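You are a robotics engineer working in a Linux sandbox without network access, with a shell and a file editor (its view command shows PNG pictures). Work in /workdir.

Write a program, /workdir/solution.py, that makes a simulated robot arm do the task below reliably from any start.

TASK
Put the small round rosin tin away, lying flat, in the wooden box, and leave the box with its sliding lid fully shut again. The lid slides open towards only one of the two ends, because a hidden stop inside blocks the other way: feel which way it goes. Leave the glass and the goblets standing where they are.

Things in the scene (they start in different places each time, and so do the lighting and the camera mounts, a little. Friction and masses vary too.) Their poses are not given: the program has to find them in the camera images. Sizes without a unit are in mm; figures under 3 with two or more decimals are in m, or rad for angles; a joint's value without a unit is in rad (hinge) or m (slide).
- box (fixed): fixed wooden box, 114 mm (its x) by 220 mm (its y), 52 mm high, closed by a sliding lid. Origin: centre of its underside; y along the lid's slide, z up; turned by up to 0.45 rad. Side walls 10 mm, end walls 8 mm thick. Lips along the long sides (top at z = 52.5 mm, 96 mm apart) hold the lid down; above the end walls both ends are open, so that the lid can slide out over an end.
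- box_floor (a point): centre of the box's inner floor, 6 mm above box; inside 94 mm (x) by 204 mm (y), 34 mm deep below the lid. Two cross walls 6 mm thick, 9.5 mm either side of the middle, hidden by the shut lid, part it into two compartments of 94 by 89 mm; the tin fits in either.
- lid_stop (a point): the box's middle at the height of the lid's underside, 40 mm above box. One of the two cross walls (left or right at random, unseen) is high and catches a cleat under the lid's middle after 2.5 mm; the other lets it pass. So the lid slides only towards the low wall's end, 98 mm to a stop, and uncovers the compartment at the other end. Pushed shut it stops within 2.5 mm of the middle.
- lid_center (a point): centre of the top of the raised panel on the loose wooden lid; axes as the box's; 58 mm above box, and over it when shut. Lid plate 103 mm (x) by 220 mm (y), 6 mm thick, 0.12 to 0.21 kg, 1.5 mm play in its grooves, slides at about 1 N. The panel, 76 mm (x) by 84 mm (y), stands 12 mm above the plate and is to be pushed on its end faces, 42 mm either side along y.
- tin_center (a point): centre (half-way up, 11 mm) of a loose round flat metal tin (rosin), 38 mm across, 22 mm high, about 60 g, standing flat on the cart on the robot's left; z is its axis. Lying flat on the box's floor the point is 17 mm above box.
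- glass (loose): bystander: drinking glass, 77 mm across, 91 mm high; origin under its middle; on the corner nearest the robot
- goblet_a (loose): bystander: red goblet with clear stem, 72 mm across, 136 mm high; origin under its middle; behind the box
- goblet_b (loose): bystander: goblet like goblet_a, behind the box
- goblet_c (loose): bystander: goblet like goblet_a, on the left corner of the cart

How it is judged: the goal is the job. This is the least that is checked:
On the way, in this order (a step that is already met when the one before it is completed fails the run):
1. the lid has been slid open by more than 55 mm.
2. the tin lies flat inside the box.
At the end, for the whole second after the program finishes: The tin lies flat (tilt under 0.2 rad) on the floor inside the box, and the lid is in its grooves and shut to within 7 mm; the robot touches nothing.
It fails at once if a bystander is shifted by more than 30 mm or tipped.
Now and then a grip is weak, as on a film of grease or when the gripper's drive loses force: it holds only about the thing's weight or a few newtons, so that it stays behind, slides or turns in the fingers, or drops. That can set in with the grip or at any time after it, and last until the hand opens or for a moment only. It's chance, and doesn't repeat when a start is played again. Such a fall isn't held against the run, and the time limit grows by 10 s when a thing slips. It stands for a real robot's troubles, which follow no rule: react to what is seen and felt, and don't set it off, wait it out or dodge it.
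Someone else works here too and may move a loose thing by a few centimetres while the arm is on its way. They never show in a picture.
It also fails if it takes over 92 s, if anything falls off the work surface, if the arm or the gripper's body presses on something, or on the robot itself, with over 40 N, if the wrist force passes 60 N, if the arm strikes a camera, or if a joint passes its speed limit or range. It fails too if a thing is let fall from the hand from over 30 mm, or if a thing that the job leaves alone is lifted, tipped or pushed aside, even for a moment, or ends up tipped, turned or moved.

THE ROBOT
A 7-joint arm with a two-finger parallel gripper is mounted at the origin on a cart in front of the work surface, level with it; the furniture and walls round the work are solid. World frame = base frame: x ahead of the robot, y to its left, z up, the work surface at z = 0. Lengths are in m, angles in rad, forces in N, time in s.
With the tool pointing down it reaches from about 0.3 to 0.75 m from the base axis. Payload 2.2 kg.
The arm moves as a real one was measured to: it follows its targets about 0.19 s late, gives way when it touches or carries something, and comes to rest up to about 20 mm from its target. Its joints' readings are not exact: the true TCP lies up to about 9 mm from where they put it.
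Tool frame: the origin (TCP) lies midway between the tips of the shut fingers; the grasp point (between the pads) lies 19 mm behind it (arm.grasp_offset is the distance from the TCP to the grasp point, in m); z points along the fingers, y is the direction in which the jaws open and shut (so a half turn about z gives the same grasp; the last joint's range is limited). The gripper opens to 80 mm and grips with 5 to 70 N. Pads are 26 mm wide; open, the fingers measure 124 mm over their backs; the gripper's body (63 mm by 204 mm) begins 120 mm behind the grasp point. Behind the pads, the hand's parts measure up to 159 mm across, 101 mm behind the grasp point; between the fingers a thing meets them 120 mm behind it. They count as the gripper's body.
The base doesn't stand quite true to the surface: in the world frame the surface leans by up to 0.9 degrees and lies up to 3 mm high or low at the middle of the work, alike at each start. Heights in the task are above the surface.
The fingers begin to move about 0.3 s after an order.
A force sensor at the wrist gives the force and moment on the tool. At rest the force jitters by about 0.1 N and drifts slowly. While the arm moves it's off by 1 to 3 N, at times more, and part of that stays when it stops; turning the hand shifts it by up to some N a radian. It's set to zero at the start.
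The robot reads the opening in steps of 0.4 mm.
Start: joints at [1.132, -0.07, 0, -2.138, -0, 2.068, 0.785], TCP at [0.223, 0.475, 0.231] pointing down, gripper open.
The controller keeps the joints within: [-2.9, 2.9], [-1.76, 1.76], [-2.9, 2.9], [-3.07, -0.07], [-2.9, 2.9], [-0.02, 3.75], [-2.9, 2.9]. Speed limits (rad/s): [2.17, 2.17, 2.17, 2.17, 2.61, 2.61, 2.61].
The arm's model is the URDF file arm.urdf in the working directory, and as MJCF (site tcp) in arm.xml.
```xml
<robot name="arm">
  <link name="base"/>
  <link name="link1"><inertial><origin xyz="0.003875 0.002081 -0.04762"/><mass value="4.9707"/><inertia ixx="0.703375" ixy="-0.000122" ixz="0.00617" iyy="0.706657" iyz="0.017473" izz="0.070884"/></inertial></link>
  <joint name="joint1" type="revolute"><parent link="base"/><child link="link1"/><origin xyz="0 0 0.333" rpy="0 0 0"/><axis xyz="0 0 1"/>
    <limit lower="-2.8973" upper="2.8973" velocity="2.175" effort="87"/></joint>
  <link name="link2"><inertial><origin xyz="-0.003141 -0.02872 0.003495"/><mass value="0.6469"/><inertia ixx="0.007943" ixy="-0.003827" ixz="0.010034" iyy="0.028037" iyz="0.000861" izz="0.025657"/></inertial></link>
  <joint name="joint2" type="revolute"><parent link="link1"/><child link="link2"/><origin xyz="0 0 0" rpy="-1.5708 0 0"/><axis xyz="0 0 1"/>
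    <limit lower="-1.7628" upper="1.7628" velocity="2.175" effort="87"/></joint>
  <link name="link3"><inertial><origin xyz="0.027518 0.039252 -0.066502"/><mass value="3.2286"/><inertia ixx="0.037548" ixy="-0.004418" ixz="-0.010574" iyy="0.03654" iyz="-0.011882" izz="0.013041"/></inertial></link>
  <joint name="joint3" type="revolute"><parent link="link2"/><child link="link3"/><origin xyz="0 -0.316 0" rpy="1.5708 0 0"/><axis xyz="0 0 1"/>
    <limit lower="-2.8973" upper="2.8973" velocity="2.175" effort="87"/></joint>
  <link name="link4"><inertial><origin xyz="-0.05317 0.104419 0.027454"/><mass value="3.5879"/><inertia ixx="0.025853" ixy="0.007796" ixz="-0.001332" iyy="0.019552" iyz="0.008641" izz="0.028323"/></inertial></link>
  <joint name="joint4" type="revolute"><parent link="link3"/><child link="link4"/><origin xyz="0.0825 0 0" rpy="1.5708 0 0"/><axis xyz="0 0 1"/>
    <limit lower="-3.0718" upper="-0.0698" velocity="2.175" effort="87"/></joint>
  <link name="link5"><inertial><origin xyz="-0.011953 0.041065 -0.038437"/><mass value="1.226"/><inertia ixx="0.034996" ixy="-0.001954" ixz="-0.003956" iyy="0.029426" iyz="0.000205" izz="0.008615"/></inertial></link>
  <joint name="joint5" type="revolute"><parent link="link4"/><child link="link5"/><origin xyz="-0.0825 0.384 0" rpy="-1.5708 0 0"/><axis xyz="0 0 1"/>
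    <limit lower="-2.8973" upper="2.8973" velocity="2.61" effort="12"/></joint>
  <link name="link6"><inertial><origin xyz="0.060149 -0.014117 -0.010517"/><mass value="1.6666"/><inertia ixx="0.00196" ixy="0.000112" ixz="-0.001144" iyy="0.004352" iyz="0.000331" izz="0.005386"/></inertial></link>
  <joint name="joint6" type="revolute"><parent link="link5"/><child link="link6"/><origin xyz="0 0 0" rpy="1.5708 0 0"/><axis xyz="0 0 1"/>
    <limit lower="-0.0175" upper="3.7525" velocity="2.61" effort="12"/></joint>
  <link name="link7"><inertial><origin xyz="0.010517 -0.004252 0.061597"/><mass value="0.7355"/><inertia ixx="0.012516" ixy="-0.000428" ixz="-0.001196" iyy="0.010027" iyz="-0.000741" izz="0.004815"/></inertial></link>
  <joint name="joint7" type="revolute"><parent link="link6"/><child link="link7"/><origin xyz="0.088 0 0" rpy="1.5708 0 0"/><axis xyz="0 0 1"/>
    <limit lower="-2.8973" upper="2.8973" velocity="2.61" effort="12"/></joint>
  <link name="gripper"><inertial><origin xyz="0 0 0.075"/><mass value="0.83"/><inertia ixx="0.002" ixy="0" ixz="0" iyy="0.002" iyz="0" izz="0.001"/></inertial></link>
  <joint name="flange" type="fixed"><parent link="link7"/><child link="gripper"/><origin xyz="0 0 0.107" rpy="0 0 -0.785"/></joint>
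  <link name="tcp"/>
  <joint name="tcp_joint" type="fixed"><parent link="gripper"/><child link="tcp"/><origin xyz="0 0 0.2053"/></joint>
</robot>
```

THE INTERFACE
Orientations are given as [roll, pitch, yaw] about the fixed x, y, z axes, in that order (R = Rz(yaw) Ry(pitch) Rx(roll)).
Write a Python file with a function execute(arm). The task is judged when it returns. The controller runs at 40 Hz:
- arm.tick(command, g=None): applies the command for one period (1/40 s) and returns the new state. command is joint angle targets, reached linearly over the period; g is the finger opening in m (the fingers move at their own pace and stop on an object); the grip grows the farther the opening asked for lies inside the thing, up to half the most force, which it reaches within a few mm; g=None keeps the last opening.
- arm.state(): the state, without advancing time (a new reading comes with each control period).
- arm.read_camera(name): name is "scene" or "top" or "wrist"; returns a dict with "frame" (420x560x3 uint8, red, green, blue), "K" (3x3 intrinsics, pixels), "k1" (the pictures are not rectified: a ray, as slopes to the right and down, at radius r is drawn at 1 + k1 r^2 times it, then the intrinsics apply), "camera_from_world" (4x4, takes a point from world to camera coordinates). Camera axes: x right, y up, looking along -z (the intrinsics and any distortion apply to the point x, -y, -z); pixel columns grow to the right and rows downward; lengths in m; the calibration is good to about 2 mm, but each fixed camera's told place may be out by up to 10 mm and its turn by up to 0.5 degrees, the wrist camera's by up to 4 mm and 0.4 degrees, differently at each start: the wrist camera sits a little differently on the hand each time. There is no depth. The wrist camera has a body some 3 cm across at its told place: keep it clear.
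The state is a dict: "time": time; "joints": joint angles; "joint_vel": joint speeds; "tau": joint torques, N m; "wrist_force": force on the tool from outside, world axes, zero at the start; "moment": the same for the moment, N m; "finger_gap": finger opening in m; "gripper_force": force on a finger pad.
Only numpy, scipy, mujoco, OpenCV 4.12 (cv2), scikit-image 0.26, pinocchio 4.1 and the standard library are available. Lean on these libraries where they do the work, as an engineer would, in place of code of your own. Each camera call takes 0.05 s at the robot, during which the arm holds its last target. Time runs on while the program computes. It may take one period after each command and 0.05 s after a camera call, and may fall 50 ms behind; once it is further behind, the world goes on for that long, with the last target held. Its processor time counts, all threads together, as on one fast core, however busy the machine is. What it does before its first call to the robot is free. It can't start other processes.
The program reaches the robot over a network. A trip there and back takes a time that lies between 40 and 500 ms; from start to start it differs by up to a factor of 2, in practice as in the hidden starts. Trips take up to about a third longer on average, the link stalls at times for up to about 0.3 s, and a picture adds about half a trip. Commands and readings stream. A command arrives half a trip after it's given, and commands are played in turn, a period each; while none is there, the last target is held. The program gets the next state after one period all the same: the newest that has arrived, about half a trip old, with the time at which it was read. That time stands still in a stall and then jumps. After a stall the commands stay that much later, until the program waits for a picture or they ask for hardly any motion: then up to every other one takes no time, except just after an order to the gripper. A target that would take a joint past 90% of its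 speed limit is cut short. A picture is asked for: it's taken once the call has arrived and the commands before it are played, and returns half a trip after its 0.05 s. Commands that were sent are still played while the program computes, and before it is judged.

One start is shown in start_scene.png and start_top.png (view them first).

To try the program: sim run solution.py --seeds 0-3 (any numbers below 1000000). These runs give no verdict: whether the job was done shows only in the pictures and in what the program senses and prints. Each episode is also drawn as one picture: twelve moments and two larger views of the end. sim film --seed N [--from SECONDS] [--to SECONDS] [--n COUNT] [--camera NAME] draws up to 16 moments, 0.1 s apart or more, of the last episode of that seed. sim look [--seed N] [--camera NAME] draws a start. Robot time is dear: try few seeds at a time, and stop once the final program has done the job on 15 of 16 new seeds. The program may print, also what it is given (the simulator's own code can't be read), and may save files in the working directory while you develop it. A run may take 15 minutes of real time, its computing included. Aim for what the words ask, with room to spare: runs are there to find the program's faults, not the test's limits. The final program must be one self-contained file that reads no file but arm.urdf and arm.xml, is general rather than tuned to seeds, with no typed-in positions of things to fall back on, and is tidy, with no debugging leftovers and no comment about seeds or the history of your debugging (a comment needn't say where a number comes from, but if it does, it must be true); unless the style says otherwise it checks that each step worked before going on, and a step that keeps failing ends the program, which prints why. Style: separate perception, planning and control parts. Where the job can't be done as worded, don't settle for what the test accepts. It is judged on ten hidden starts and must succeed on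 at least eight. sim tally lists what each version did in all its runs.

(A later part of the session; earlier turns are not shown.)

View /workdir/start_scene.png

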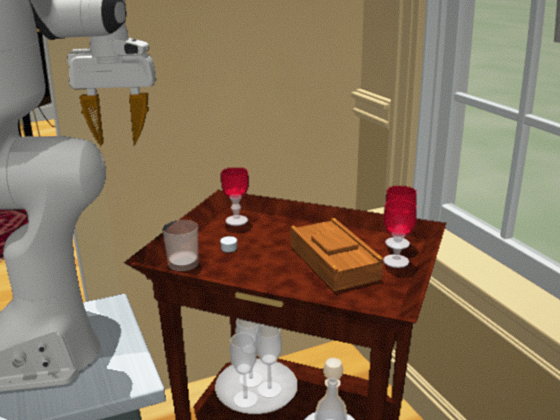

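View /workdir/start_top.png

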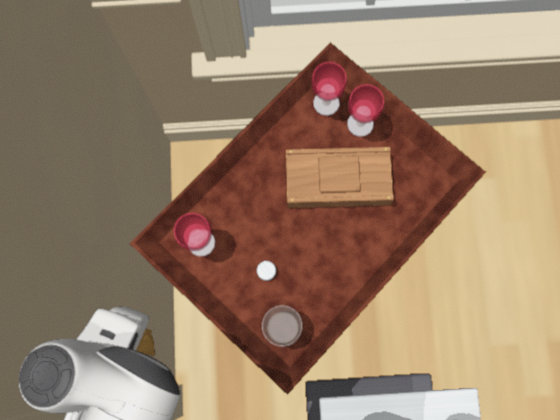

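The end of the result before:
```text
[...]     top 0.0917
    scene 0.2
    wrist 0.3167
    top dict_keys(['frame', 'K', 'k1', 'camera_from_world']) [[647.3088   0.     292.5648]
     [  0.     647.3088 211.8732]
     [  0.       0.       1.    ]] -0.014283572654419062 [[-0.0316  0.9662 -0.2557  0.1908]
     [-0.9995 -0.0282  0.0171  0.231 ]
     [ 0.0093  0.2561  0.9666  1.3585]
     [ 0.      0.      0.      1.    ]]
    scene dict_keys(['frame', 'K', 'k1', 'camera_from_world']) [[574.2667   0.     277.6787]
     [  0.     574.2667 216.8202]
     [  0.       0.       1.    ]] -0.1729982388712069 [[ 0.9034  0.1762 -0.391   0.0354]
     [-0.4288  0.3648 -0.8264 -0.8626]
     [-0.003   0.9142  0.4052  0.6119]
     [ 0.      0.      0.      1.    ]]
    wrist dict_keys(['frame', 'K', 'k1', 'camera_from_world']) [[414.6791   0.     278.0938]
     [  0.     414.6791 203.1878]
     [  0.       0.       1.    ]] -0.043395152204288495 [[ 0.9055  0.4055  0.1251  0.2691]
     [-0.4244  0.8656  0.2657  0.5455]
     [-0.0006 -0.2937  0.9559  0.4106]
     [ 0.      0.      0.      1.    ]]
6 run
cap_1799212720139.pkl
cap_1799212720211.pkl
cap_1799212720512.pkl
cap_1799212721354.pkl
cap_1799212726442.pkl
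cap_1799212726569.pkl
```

```bash
cd /workdir; cat > v.py <<'E'
import pickle,glob,cv2,numpy as np
fs=sorted(glob.glob('data/cap_*.pkl'))
D=[pickle.load(open(f,'rb')) for f in fs]
def proj(c,P):
    T=c['camera_from_world'];p=P@T[:3,:3].T+T[:3,3];x=p[...,0]/-p[...,2];y=p[...,1]/p[...,2];f=1+c['k1']*(x*x+y*y);K=c['K']
    return np.stack([K[0,0]*x*f+K[0,2],K[1,1]*y*f+K[1,2]],-1)
ims=[]
for d in D:
    X,Y=np.meshgrid(np.arange(.95,.2,-.0012),np.arange(.6,-.2,-.0012),indexing='ij')
    uv=proj(d['top'],np.stack([X,Y,0*X+.02],-1)).astype('f4')
    im=cv2.remap(d['top']['frame'],uv[...,0],uv[...,1],cv2.INTER_CUBIC)
    for x in np.arange(.2,.95,.1):
        for y in np.arange(-.2,.6,.1): cv2.circle(im,(int((.6-y)/.0012),int((.95-x)/.0012)),1,(0,255,0),-1)
    ims.append(im)
cv2.imwrite('o.png',np.vstack([np.hstack(ims[:3]),np.hstack(ims[3:6])])[...,::-1])
E
python3 v.py; python3 -c "
import mujoco,numpy as np,pickle,glob
np.set_printoptions(precision=4,suppress=True)
d=pickle.load(open(sorted(glob.glob('data/cap_*'))[0],'rb'))
m=mujoco.MjModel.from_xml_path('arm.xml');D=mujoco.MjData(m);D.qpos[:]=d['state']['joints'];mujoco.mj_forward(m,D)
T=np.eye(4);T[:3,:3]=D.site_xmat[0].reshape(3,3);T[:3,3]=D.site_xpos[0];print(T);print(np.linalg.inv(T)@np.linalg.inv(d['wrist']['camera_from_world']))"
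```

View /workdir/o.png

```text
[[ 0.425   0.9052 -0.0042  0.2218]
 [ 0.9052 -0.425  -0.0089  0.4725]
 [-0.0098 -0.     -1.      0.2265]
 [ 0.      0.      0.      1.    ]]
[[ 0.0007  0.9587  0.2844  0.0843]
 [ 1.     -0.0008  0.0003  0.0118]
 [ 0.0005  0.2844 -0.9587 -0.185 ]
 [ 0.      0.      0.      1.    ]]
```

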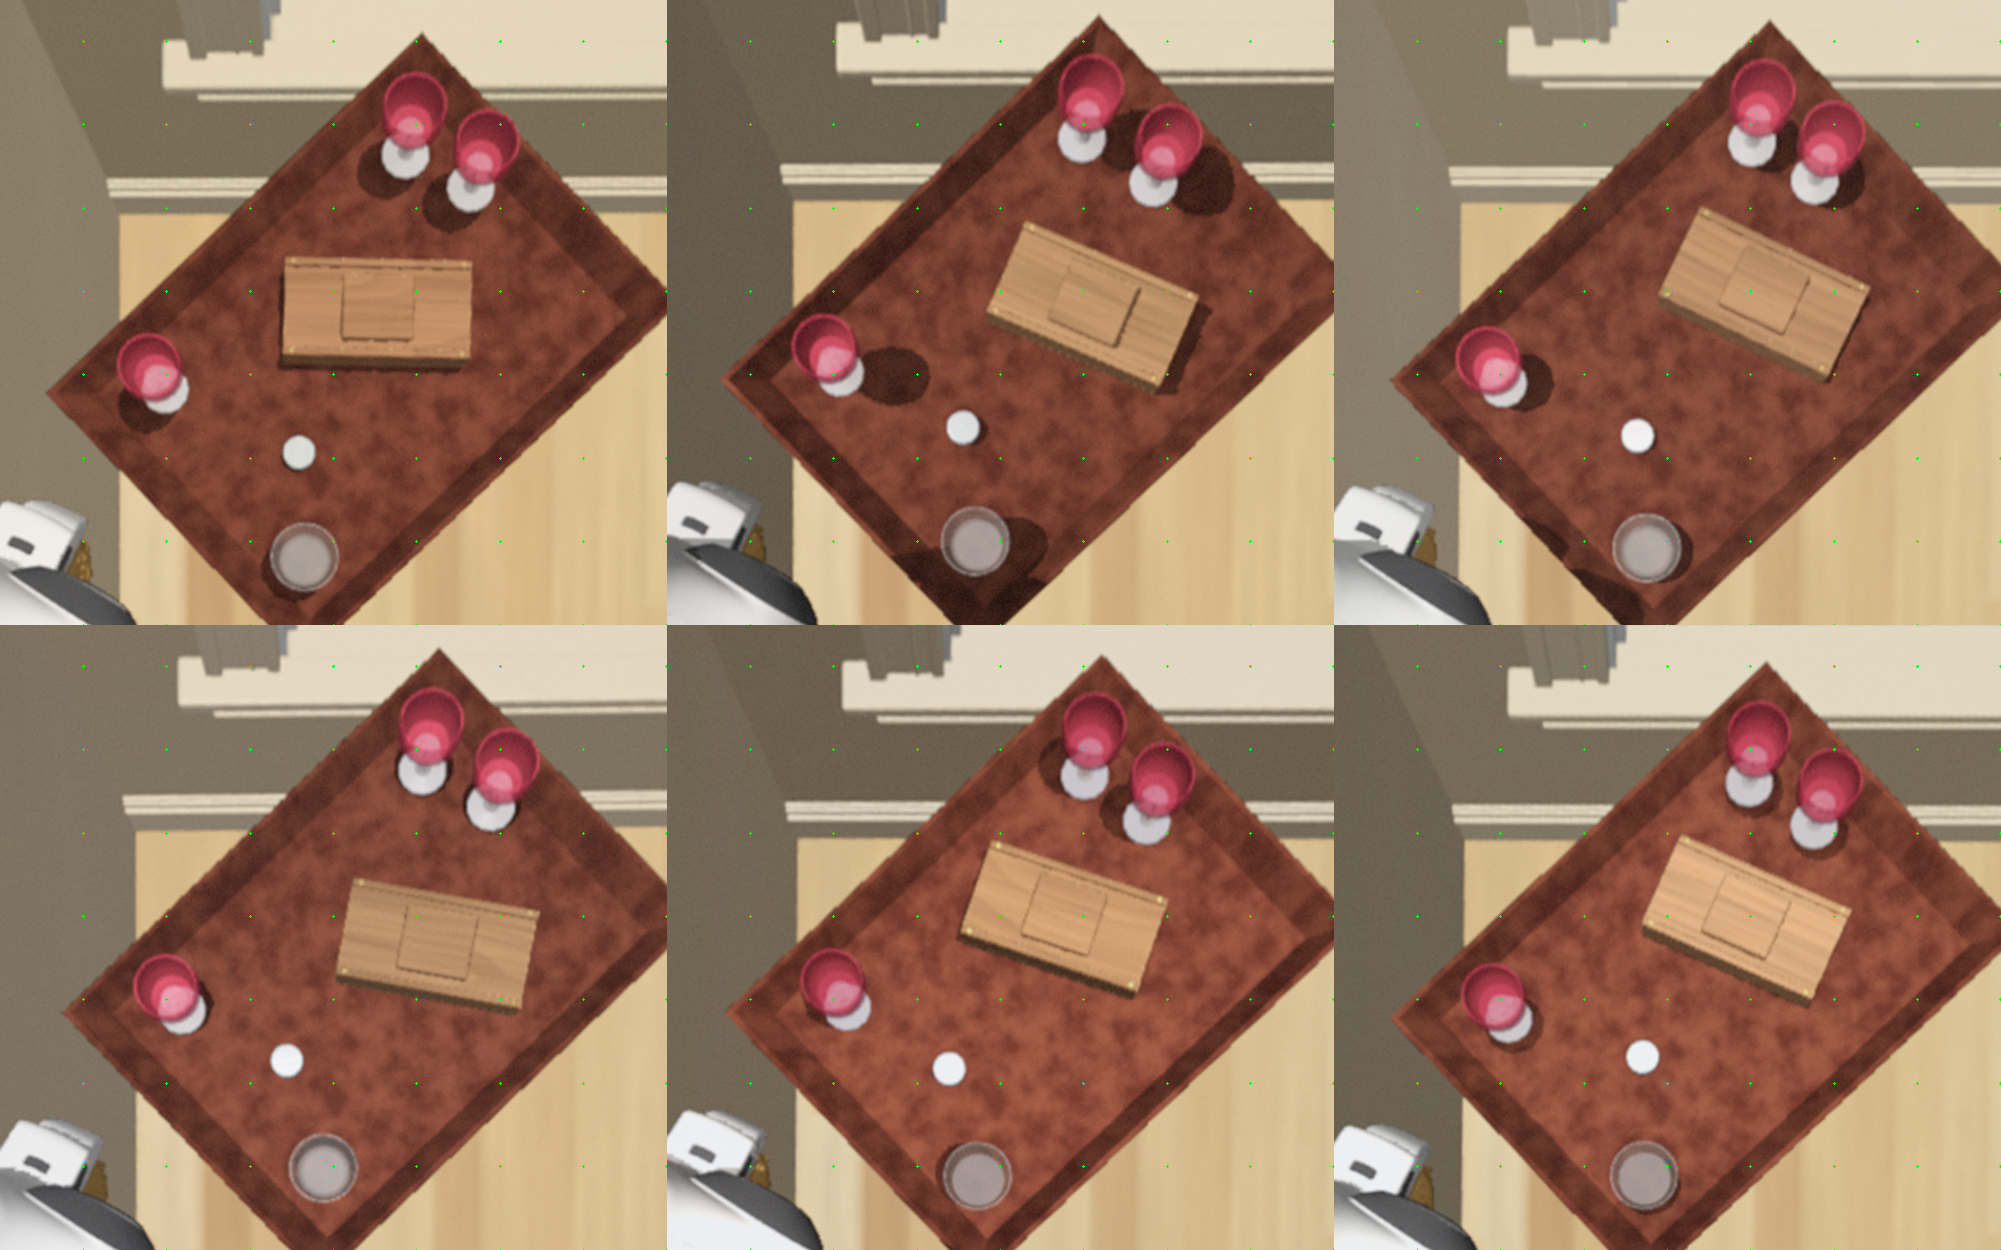

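```bash
cd /workdir; cat > ex1.py <<'E'
import pickle, time, numpy as np, mujoco
from scipy.spatial.transform import Rotation as Rot
m=mujoco.MjModel.from_xml_path('arm.xml');D=mujoco.MjData(m)
def fk(q):
    D.qpos[:]=q;mujoco.mj_kinematics(m,D);mujoco.mj_comPos(m,D);return D.site_xpos[0].copy(),D.site_xmat[0].reshape(3,3).copy()
def down(y): return Rot.from_euler('xyz',[np.pi,0,y]).as_matrix()
def ik(p,R,q):
    q=q.copy();J=np.zeros((6,7));k=[0,1,3,4,5,6]
    for i in range(20):
        a,B=fk(q);e=np.r_[p-a,Rot.from_matrix(R@B.T).as_rotvec()]
        if np.abs(e).max()<1e-6:break
        mujoco.mj_jacSite(m,D,J[:3],J[3:],0);q[k]+=np.linalg.solve(J[:,k],e)
    return q
def execute(arm):
    log=[];pics={}
    S=dict(q=np.array([1.132,-.07,0,-2.138,0,2.068,.785]));S['p'],R=fk(S['q']);S['y']=1.132
    def tick(g=None):
        s=arm.tick(S['q'],g);log.append((S['q'].copy(),s))
    def hold(t,g=None):
        for i in range(int(t*40)):tick(g)
    def move(p,y,T):
        p0,y0=S['p'],S['y'];p=np.array(p);n=int(T*40)
        for i in range(1,n+1):
            u=i/n;u=u**3*(10-15*u+6*u*u);S['q']=ik(p0+(p-p0)*u,down(y0+(y-y0)*u),S['q']);tick()
        S['p'],S['y']=p,y
    def pic(n):
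        pics[n]={c:arm.read_camera(c) for c in('wrist','scene','top')};pics[n]['s']=arm.state()
    pic('start')
    move([.60,.13,.21],0,2.5);hold(1);pic('box_open')
    hold(1.2,0.0);pic('box_shut')
    move([.60,.13,.11],0,1);hold(1);pic('low')
    for d in ([0,.004,0],[0,.004,0],[0,-.004,0],[0,-.004,0],[0,0,-.004],[0,0,-.004],[0,0,.004],[0,0,.004],[.004,0,0],[.004,0,0],[-.004,0,0],[-.004,0,0]):
        move(S['p']+d,0,.2);hold(.6)
    move([.42,.24,.13],.3,1.5);hold(1.2,.08);pic('tin')
    move([.42,.24,.06],.3,1);hold(1);pic('tinlow')
    pickle.dump((log,pics),open('data/ex1.pkl','wb'))
E
sim run ex1.py --seeds 0; cat > v2.py <<'E'
import pickle,cv2,numpy as np
from ex1 import *
np.set_printoptions(precision=1,suppress=True,linewidth=200)
log,pics=pickle.load(open('data/ex1.pkl','rb'))
ims=[pics[n]['wrist']['frame'] for n in pics]
cv2.imwrite('o.png',np.vstack([np.hstack(ims[:3]),np.hstack(ims[3:6])])[...,::-1])
cv2.imwrite('o2.png',cv2.resize(np.hstack([pics[n]['scene']['frame'][40:300,200:400] for n in('box_open','low','tinlow')]),None,fx=3,fy=3,interpolation=cv2.INTER_CUBIC)[...,::-1])
for i,(q,s) in enumerate(log):
    if i%8==7: print(i,'%.2f'%s['time'],fk(q)[0]*1e3,(fk(s['joints'])[0]-fk(q)[0])*1e3,(s['joints']-q)*1e3,s['wrist_force'],'%.1f'%(s['finger_gap']*1e3),'%.1f'%s['gripper_force'])
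E
python3 v2.py; python3 -c "import matplotlib"
```

View /workdir/o.png

View /workdir/o2.png

```text
seed 0: ran (24.31 s)
  peaks (forces smoothed over 0.04 s; joint_speed as a share of its limit): {'wrist_N': 1.0, 'joint_speed': 0.34}
seed 0 drawn, picture: /workdir/pics/film_7_0.png
1 run
7 0.52 [224.8 473.7 231. ] [-2.9 -1.3 -4.5] [ 4.2  5.2 -0.1 -3.6  0.  -1.  -0.9] [ 0. -0. -0.] 80.4 0.0
15 0.72 [235.  464.3 230.4] [-12.4   7.6  -4. ] [29.3 16.3 -1.5 10.5  0.  -4.3 -6.2] [-0.7  0.  -0. ] 80.4 0.0
23 0.92 [258.2 443.1 229.1] [-26.5  22.5  -4.6] [ 69.3  37.5  -3.5  34.    0.  -10.7 -16.7] [-0.9  0.  -0.9] 80.4 0.0
31 1.12 [294.9 409.5 227. ] [-39.5  37.7  -6.3] [111.1  55.9  -6.   51.9   0.  -18.8 -25.8] [-1.2  1.3 -0.1] 80.4 0.0
39 1.32 [342.7 365.7 224.4] [-50.6  48.6  -5.6] [147.6  47.   -9.   44.5   0.  -26.8 -31.9] [-1.8  0.4 -0.8] 80.4 0.0
47 1.52 [397.4 315.6 221.3] [-58.3  53.8  -3.8] [168.5  11.6 -11.8   9.7   0.  -28.5 -39.3] [ 1.2  1.7 -0.5] 80.4 0.0
55 1.72 [453.5 264.2 218.2] [-62.8  52.2  -1.5] [166.5 -42.5 -13.7 -47.5   0.  -19.8 -50.8] [1.6 1.8 0. ] 80.4 0.0
63 1.92 [505.4 216.6 215.3] [-66.   43.5  -0.9] [ 144.   -99.6  -14.7 -117.2    0.     0.3  -63.1] [ 2.3 -1.   0.6] 80.4 0.0
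71 2.12 [548.1 177.5 212.9] [-60.9  34.1  -0.8] [ 111.2 -120.   -14.8 -149.3    0.    16.7  -67.9] [ 0.4 -1.5  1.4] 80.4 0.0
79 2.32 [578.2 150.  211.2] [-47.   23.   -2.5] [  75.9 -106.6  -14.8 -144.9    0.    33.   -62.1] [0.9 0.3 2. ] 80.4 0.0
87 2.52 [594.6 134.9 210.3] [-28.9  10.8  -5.5] [  44.1  -73.2  -14.8 -114.3    0.    44.   -47.7] [ 1.  -1.9 -0.5] 80.4 0.0
95 2.72 [599.8 130.2 210. ] [-13.9   0.4  -7.9] [ 20.8 -36.6 -14.8 -72.    0.   39.  -30.6] [ 2.1 -0.5 -1. ] 80.4 0.0
103 2.92 [600. 130. 210.] [-6.1 -3.6 -8.5] [ 11.5 -14.7 -14.8 -43.2   0.   30.8 -19. ] [ 2.  -1.4 -0.2] 80.4 0.0
111 3.12 [600. 130. 210.] [-4.6 -3.3 -8. ] [ 11.4 -10.  -14.8 -35.5   0.   27.1 -14.9] [ 1.6 -1.2 -0.3] 80.4 0.0
119 3.32 [600. 130. 210.] [-4.4 -3.3 -7.6] [ 11.4 -10.  -14.8 -34.3   0.   25.9 -14.1] [ 1.4 -1.4 -0.2] 80.4 0.0
127 3.52 [600. 130. 210.] [-4.5 -3.3 -7.6] [ 11.4 -10.  -14.8 -34.2   0.   25.7 -14. ] [ 1.3 -1.1 -0.1] 80.4 0.0
135 3.72 [600. 130. 210.] [-4.5 -3.3 -7.6] [ 11.4 -10.  -14.8 -34.2   0.   25.7 -14. ] [ 1.3 -1.1 -0.1] 80.4 0.0
143 4.25 [600. 130. 210.] [-4.5 -3.3 -7.6] [ 11.4 -10.  -14.8 -34.2   0.   25.7 -14. ] [ 1.3 -1.2 -0. ] 80.4 0.0
151 4.45 [600. 130. 210.] [-4.5 -3.3 -7.6] [ 11.4 -10.  -14.8 -34.2   0.   25.7 -14. ] [ 1.3 -1.1 -0.1] 80.4 0.0
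159 4.65 [600. 130. 210.] [-4.5 -3.3 -7.6] [ 11.4 -10.  -14.8 -34.2   0.   25.7 -14. ] [ 1.4 -1.1 -0.1] 68.9 0.0
167 4.85 [600. 130. 210.] [-4.5 -3.3 -7.6] [ 11.4 -10.  -14.8 -34.2   0.   25.7 -14. ] [ 1.3 -1.2 -0.1] 49.2 0.0
175 5.05 [600. 130. 210.] [-4.5 -3.3 -7.6] [ 11.4 -10.  -14.8 -34.2   0.   25.7 -14. ] [ 1.2 -1.2 -0. ] 29.1 0.0
183 5.25 [600. 130. 210.] [-4.5 -3.3 -7.6] [ 11.4 -10.  -14.8 -34.2   0.   25.7 -14. ] [ 1.2 -1.3 -0. ] 9.0 0.0
191 5.78 [600.  130.  209.1] [-4.5 -3.3 -6.7] [ 11.4 -10.7 -14.8 -33.    0.   23.7 -14. ] [ 1.3 -1.2 -0. ] 0.4 0.0
199 5.98 [600.  130.  193.7] [-4.6 -3.3  8.3] [ 11.4 -23.5 -14.8 -10.8   0.  -11.9 -14. ] [ 1.4 -1.1  0.5] 0.4 0.0
207 6.18 [600. 130. 160.] [-6.1 -3.7 33.3] [ 11.4 -44.4 -14.8  29.8   0.  -85.9 -13.9] [ 0.9 -1.3  1.7] 0.4 0.0
215 6.38 [600.  130.  126.3] [-5.3 -3.6 37.7] [  11.4  -49.3  -14.8   36.9    0.  -104.   -13.8] [ 1.2 -1.6  0.4] 0.4 0.0
223 6.58 [600.  130.  110.9] [-5.8 -3.9 15.2] [ 11.4 -21.3 -14.8  16.9   0.  -61.7 -13.8] [ 0.4 -2.1 -1. ] 0.4 0.0
231 6.78 [600. 130. 110.] [-6.1 -4.  -5.3] [ 11.4   9.1 -14.8   5.1   0.  -23.2 -13.7] [ 1.  -1.5 -1.1] 0.4 0.0
239 6.98 [600. 130. 110.] [-5.2 -3.9 -7.1] [ 11.4  12.7 -14.8   4.8   0.  -17.3 -13.6] [ 1.2 -1.1  0.2] 0.4 0.0
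247 7.18 [600. 130. 110.] [-5.  -3.8 -7.1] [ 11.4  12.7 -14.8   4.8   0.  -16.5 -13.6] [ 1.2 -1.1 -0.1] 0.4 0.0
255 7.38 [600. 130. 110.] [-4.9 -3.8 -7.1] [ 11.4  12.7 -14.8   4.8   0.  -16.4 -13.6] [ 1.3 -1.2 -0. ] 0.4 0.0
263 7.58 [600. 130. 110.] [-4.9 -3.8 -7.1] [ 11.4  12.7 -14.8   4.8   0.  -16.4 -13.6] [ 1.3 -1.2 -0. ] 0.4 0.0
271 8.12 [600. 132. 110.] [-4.9 -5.8 -7.1] [  8.2  11.5 -14.8   3.    0.  -15.8 -16.8] [ 1.3 -1.1 -0. ] 0.4 0.0
279 8.32 [600. 134. 110.] [-5.1 -7.1 -7.1] [  5.   10.3 -13.7   1.2   0.  -15.2 -18.3] [ 1.2 -1.4  0.1] 0.4 0.0
287 8.52 [600. 134. 110.] [-5.5 -5.1 -7.1] [  5.   10.3 -10.6   1.2   0.  -15.1 -15.2] [ 1.2 -1.  -0. ] 0.4 0.0
295 8.72 [600. 134. 110.] [-5.5 -5.  -7.1] [  5.   10.3 -10.4   1.2   0.  -15.1 -15. ] [ 1.4 -1.3  0. ] 0.4 0.0
303 8.92 [600. 136. 110.] [-5.5 -7.  -7.1] [  1.9   9.2 -10.4  -0.6   0.  -14.5 -18.1] [ 1.3 -1.2 -0. ] 0.4 0.0
311 9.12 [600. 138. 110.] [-5.7 -8.2 -7.1] [ -1.3   7.9  -9.1  -2.4   0.  -13.8 -19.4] [ 1.1 -1.6  0.1] 0.4 0.0
319 9.32 [600. 138. 110.] [-6.1 -6.  -7.1] [ -0.7   7.9  -6.2  -2.4   0.  -13.7 -16.2] [ 1.3 -1.2 -0.1] 0.4 0.0
327 9.52 [600. 138. 110.] [-6.2 -5.8 -7.1] [ -0.6   7.9  -6.   -2.4   0.  -13.7 -15.8] [ 1.3 -1.3 -0. ] 0.4 0.0
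335 9.72 [600. 136. 110.] [-6.2 -3.8 -7.1] [  2.5   9.2  -6.   -0.6   0.  -14.3 -12.7] [ 1.3 -1.3  0. ] 0.4 0.0
343 9.92 [600. 134. 110.] [-6.2 -1.8 -7. ] [  5.7  10.3  -6.    1.2   0.  -14.9  -9.5] [ 1.4 -1.2  0. ] 0.4 0.0
351 10.12 [600. 134. 110.] [-6.2 -1.8 -7. ] [  5.7  10.3  -6.    1.2   0.  -14.9  -9.5] [ 1.5 -1.4  0. ] 0.4 0.0
359 10.32 [600. 134. 110.] [-6.2 -1.8 -7.1] [  5.7  10.3  -6.    1.2   0.  -14.9  -9.5] [ 1.4 -1.4  0. ] 0.4 0.0
367 10.52 [600. 132. 110.] [-6.2  0.2 -7.1] [  8.9  11.5  -6.    3.    0.  -15.5  -6.3] [ 1.4 -1.3  0. ] 0.4 0.0
375 10.72 [600. 130. 110.] [-6.   1.6 -7. ] [ 11.   12.7  -6.    4.8   0.  -16.1  -3.1] [ 1.4 -1.3  0.5] 0.4 0.0
383 10.92 [600. 130. 110.] [-5.5 -0.7 -7. ] [  7.2  12.7  -6.    4.8   0.  -16.1  -3.1] [ 1.6 -1.4 -0. ] 0.4 0.0
391 11.12 [600. 130. 110.] [-5.5 -1.  -7.1] [  6.7  12.7  -6.    4.8   0.  -16.1  -3.1] [ 1.3 -1.3 -0.2] 0.4 0.0
399 11.32 [600. 130. 108.] [-5.5 -1.  -5.1] [  6.7   9.8  -6.    6.2   0.  -20.4  -3.1] [ 1.2 -1.2 -0.2] 0.4 0.0
407 11.52 [600. 130. 106.] [-5.3 -1.  -3.1] [  6.7   6.9  -6.    7.3   0.  -23.9  -3.1] [ 1.3 -1.2 -0.2] 0.4 0.0
415 11.72 [600. 130. 106.] [-5.4 -1.  -3.5] [  6.7   6.9  -6.    6.    0.  -22.1  -3.1] [ 1.3 -1.3 -0.1] 0.4 0.0
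423 11.92 [600. 130. 106.] [-5.4 -1.  -3.6] [  6.7   6.9  -6.    5.8   0.  -21.8  -3.1] [ 1.4 -1.2 -0. ] 0.4 0.0
431 12.12 [600. 130. 104.] [-5.4 -1.  -1.6] [  6.7   3.9  -6.    7.1   0.  -26.1  -3.1] [ 1.5 -1.1 -0.1] 0.4 0.0
439 12.32 [600. 130. 102.] [-5.5 -1.  -0.4] [  6.7   1.4  -6.    6.4   0.  -27.1  -3.1] [ 1.4 -1.   0. ] 0.4 0.0
447 12.52 [600. 130. 102.] [-6.  -1.1 -3. ] [  6.7   4.6  -6.    3.9   0.  -22.2  -3.1] [ 1.4 -0.9 -0.2] 0.4 0.0
455 12.72 [600. 130. 102.] [-5.9 -1.1 -3.4] [  6.7   5.3  -6.    3.8   0.  -21.4  -3.1] [ 1.4 -1.1 -0.1] 0.4 0.0
463 12.92 [600. 130. 104.] [-5.9 -1.1 -5.4] [  6.7   8.3  -6.    2.5   0.  -17.   -3.1] [ 1.4 -1.2 -0. ] 0.4 0.0
471 13.12 [600. 130. 106.] [-5.9 -1.1 -7.4] [  6.7  11.2  -6.    1.2   0.  -12.8  -3.1] [ 1.5 -1.1  0. ] 0.4 0.0
479 13.32 [600. 130. 106.] [-5.9 -1.1 -7.4] [  6.7  11.2  -6.    1.2   0.  -12.8  -3.1] [ 1.5 -1.2  0. ] 0.4 0.0
487 13.52 [600. 130. 106.] [-5.9 -1.1 -7.4] [  6.7  11.2  -6.    1.2   0.  -12.8  -3.1] [ 1.5 -1.1  0. ] 0.4 0.0
495 13.72 [600. 130. 108.] [-5.9 -1.1 -9.4] [ 6.7 14.1 -6.  -0.1  0.  -8.5 -3.1] [ 1.4 -1.1  0. ] 0.4 0.0
503 13.92 [600. 130. 110.] [ -5.9  -1.1 -11.4] [ 6.7 17.  -6.  -1.5  0.  -4.2 -3.1] [ 1.3 -1.2 -0. ] 0.4 0.0
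511 14.12 [600. 130. 110.] [ -5.8  -1.1 -11.1] [ 6.7 16.5 -6.  -1.5  0.  -4.2 -3.1] [ 1.4 -1.2  0.1] 0.4 0.0
519 14.32 [600. 130. 110.] [ -5.7  -1.1 -11. ] [ 6.7 16.3 -6.  -1.5  0.  -4.2 -3.1] [ 1.3 -1.1  0.1] 0.4 0.0
527 14.52 [602. 130. 110.] [ -7.7  -1.1 -11. ] [ 7.4 11.  -6.  -9.6  0.  -1.5 -2.4] [ 1.3 -1.1  0. ] 0.4 0.0
535 14.72 [604. 130. 110.] [ -9.   -0.9 -10.4] [  8.    5.7  -6.  -16.2   0.    1.3  -1.8] [ 1.2 -1.4 -0.1] 0.4 0.0
543 14.92 [604. 130. 110.] [-7.2 -0.8 -8.8] [  7.6   5.7  -6.  -12.6   0.    1.3  -1.8] [ 1.4 -1.4 -0.2] 0.4 0.0
551 15.12 [604. 130. 110.] [-7.  -0.8 -8.7] [  7.5   5.7  -6.  -12.4   0.    1.3  -1.8] [ 1.3 -1.2 -0.1] 0.4 0.0
559 15.32 [606. 130. 110.] [-9.  -0.8 -8.7] [  8.2   0.3  -6.  -20.5   0.    4.1  -1.1] [ 1.3 -1.3 -0. ] 0.4 0.0
567 15.52 [608. 130. 110.] [-10.1  -0.8  -8. ] [  8.5  -5.   -6.  -27.    0.    6.9  -0.4] [ 0.8 -1.3 -0.1] 0.4 0.0
575 15.72 [608. 130. 110.] [-8.2 -1.  -6.3] [  7.6  -5.   -6.  -23.2   0.    6.9  -0.4] [ 1.6 -1.1  0.2] 0.4 0.0
583 15.92 [608. 130. 110.] [-8.  -1.  -6.2] [  7.5  -5.   -6.  -22.9   0.    6.9  -0.4] [ 1.4 -1.2 -0.1] 0.4 0.0
591 16.12 [606. 130. 110.] [-6.  -1.  -6.2] [  6.8   0.3  -6.  -14.7   0.    4.1  -1.1] [ 1.4 -1.1 -0.1] 0.4 0.0
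599 16.32 [604. 130. 110.] [-4.  -1.  -6.2] [ 6.1  5.7 -6.  -6.6  0.   1.3 -1.8] [ 1.4 -1.  -0.1] 0.4 0.0
607 16.52 [604. 130. 110.] [-4.  -1.  -6.2] [ 6.1  5.7 -6.  -6.5  0.   1.3 -1.8] [ 1.3 -1.1  0. ] 0.4 0.0
615 16.72 [604. 130. 110.] [-4.  -1.  -6.2] [ 6.1  5.7 -6.  -6.5  0.   1.3 -1.8] [ 1.4 -1.   0. ] 0.4 0.0
623 16.92 [602. 130. 110.] [-2.  -1.  -6.2] [ 5.4 11.  -6.   1.6  0.  -1.5 -2.4] [ 1.4 -1.1 -0.1] 0.4 0.0
631 17.12 [600. 130. 110.] [-0.  -1.  -6.3] [ 4.8 16.3 -6.   9.5  0.  -4.2 -3.1] [ 1.5 -1.   0.1] 0.4 0.0
639 17.32 [600. 130. 110.] [-0.5 -1.1 -6.6] [ 4.8 16.3 -6.   8.7  0.  -4.2 -3.1] [ 1.4 -1.2 -0.1] 0.4 0.0
647 17.52 [600. 130. 110.] [-0.5 -1.2 -6.7] [ 4.8 16.3 -6.   8.5  0.  -4.2 -3.1] [ 1.3 -1.2 -0.1] 0.4 0.0
655 17.72 [599.5 130.3 110.1] [-0.  -1.4 -6.7] [ 4.1 17.5 -6.  10.2  0.  -4.7 -3. ] [ 1.2 -1.1 -0.1] 0.4 0.0
663 17.92 [589.6 136.4 111.2] [ 9.7 -7.6 -8.1] [ -9.2  41.8  -6.   43.1   0.  -13.8   0.3] [ 1.5 -0.9 -0. ] 0.4 0.0
671 18.12 [562.2 153.1 114.2] [ 31.2 -21.7 -13.4] [-42.4 101.4  -5.2 117.    0.  -35.6   7.4] [ 2.  -1.6 -0.4] 0.4 0.0
679 18.32 [521.2 178.1 118.8] [ 50.7 -30.  -17.4] [-72.6 153.2  -3.  176.3   0.  -52.1  12.2] [ 2.1 -0.9  0.1] 0.4 0.0
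687 18.52 [477.1 205.1 123.7] [ 57.6 -28.4 -17.3] [-86.1 166.8  -0.6 184.8   0.  -50.6   9.1] [ 0.5 -1.  -0.7] 0.4 0.0
695 18.72 [441.9 226.6 127.6] [ 47.5 -20.6 -14.7] [-76.4 141.2   0.9 147.7   0.  -41.3  -0.1] [ 1.7 -0.2  0.2] 0.4 0.0
703 18.92 [423.5 237.9 129.6] [ 26.1 -10.7 -11.2] [-45.   92.9   1.1  90.7   0.  -32.4  -7.4] [1.5 0.1 0.1] 0.4 0.0
711 19.12 [420. 240. 130.] [ 5.9 -3.1 -8.1] [-12.6  47.4   1.1  41.3   0.  -26.3  -8.9] [-0.2 -0.7  0.7] 0.4 0.0
719 19.32 [420. 240. 130.] [-0.9 -2.6 -7.1] [ -4.9  28.4   1.1  20.5   0.  -22.2  -8.9] [ 1.  -1.2 -0.2] 0.4 0.0
727 19.52 [420. 240. 130.] [-1.5 -3.  -7.5] [ -4.9  26.8   1.1  17.2   0.  -20.   -8.9] [ 1.2 -0.8  0. ] 3.2 0.0
735 19.72 [420. 240. 130.] [-1.5 -3.  -7.5] [ -4.9  26.8   1.1  17.    0.  -19.6  -8.9] [ 1.1 -0.6  0.1] 21.9 0.0
743 19.92 [420. 240. 130.] [-1.5 -3.  -7.5] [ -4.9  26.8   1.1  17.    0.  -19.6  -8.9] [ 1.2 -0.7 -0. ] 42.0 0.0
751 20.12 [420. 240. 130.] [-1.5 -3.  -7.5] [ -4.9  26.8   1.1  17.    0.  -19.6  -8.9] [ 1.2 -0.7  0.1] 62.1 0.0
759 20.32 [420. 240. 130.] [-1.5 -3.  -7.5] [ -4.9  26.8   1.1  17.    0.  -19.6  -8.9] [ 1.2 -0.6  0.1] 79.0 0.0
767 20.85 [420.  240.  125.9] [-1.5 -3.  -3.5] [ -4.9  19.6   1.1  20.6   0.  -30.3  -8.9] [ 1.2 -0.7  0.1] 80.1 0.0
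775 21.05 [420.  240.  107.8] [-1.7 -3.1 13. ] [ -4.9 -14.3   1.1  29.4   0.  -70.   -8.9] [ 1.  -0.6  0.3] 80.1 0.0
783 21.25 [420.  240.   82.2] [-3.6 -4.1 27.7] [ -4.9 -56.9   1.1  22.    0.  -98.2  -8.9] [ 2.1 -0.8  0.9] 80.1 0.0
791 21.45 [420.  240.   64.1] [-5.2 -5.1 22. ] [ -4.9 -54.4   1.1   7.2   0.  -80.3  -8.9] [ 0.8 -1.2  0.1] 80.1 0.0
799 21.65 [420. 240.  60.] [-5.9 -5.4  3.8] [ -4.9 -14.5   1.1   0.2   0.  -37.8  -8.9] [ 0.9  0.2 -0.5] 80.1 0.0
807 21.85 [420. 240.  60.] [-5.8 -5.4 -4.5] [ -4.9   6.1   1.1   0.1   0.  -19.4  -8.9] [ 1.5 -0.7  0.1] 80.1 0.0
815 22.05 [420. 240.  60.] [-5.4 -5.2 -4.6] [ -4.9   6.5   1.1   0.1   0.  -17.7  -8.9] [ 1.1 -0.7  0.2] 80.1 0.0
823 22.25 [420. 240.  60.] [-5.4 -5.1 -4.6] [ -4.9   6.5   1.1   0.1   0.  -17.5  -8.9] [ 1.  -0.7  0.1] 80.1 0.0
831 22.45 [420. 240.  60.] [-5.4 -5.1 -4.5] [ -4.9   6.5   1.1   0.1   0.  -17.5  -8.9] [ 1.1 -0.7  0.1] 80.1 0.0
839 22.65 [420. 240.  60.] [-5.4 -5.1 -4.5] [ -4.9   6.5   1.1   0.1   0.  -17.5  -8.9] [ 1.1 -0.7  0.2] 80.1 0.0
Traceback (most recent call last):
  File "<string>", line 1, in <module>
    import matplotlib
ModuleNotFoundError: No module named 'matplotlib'
```

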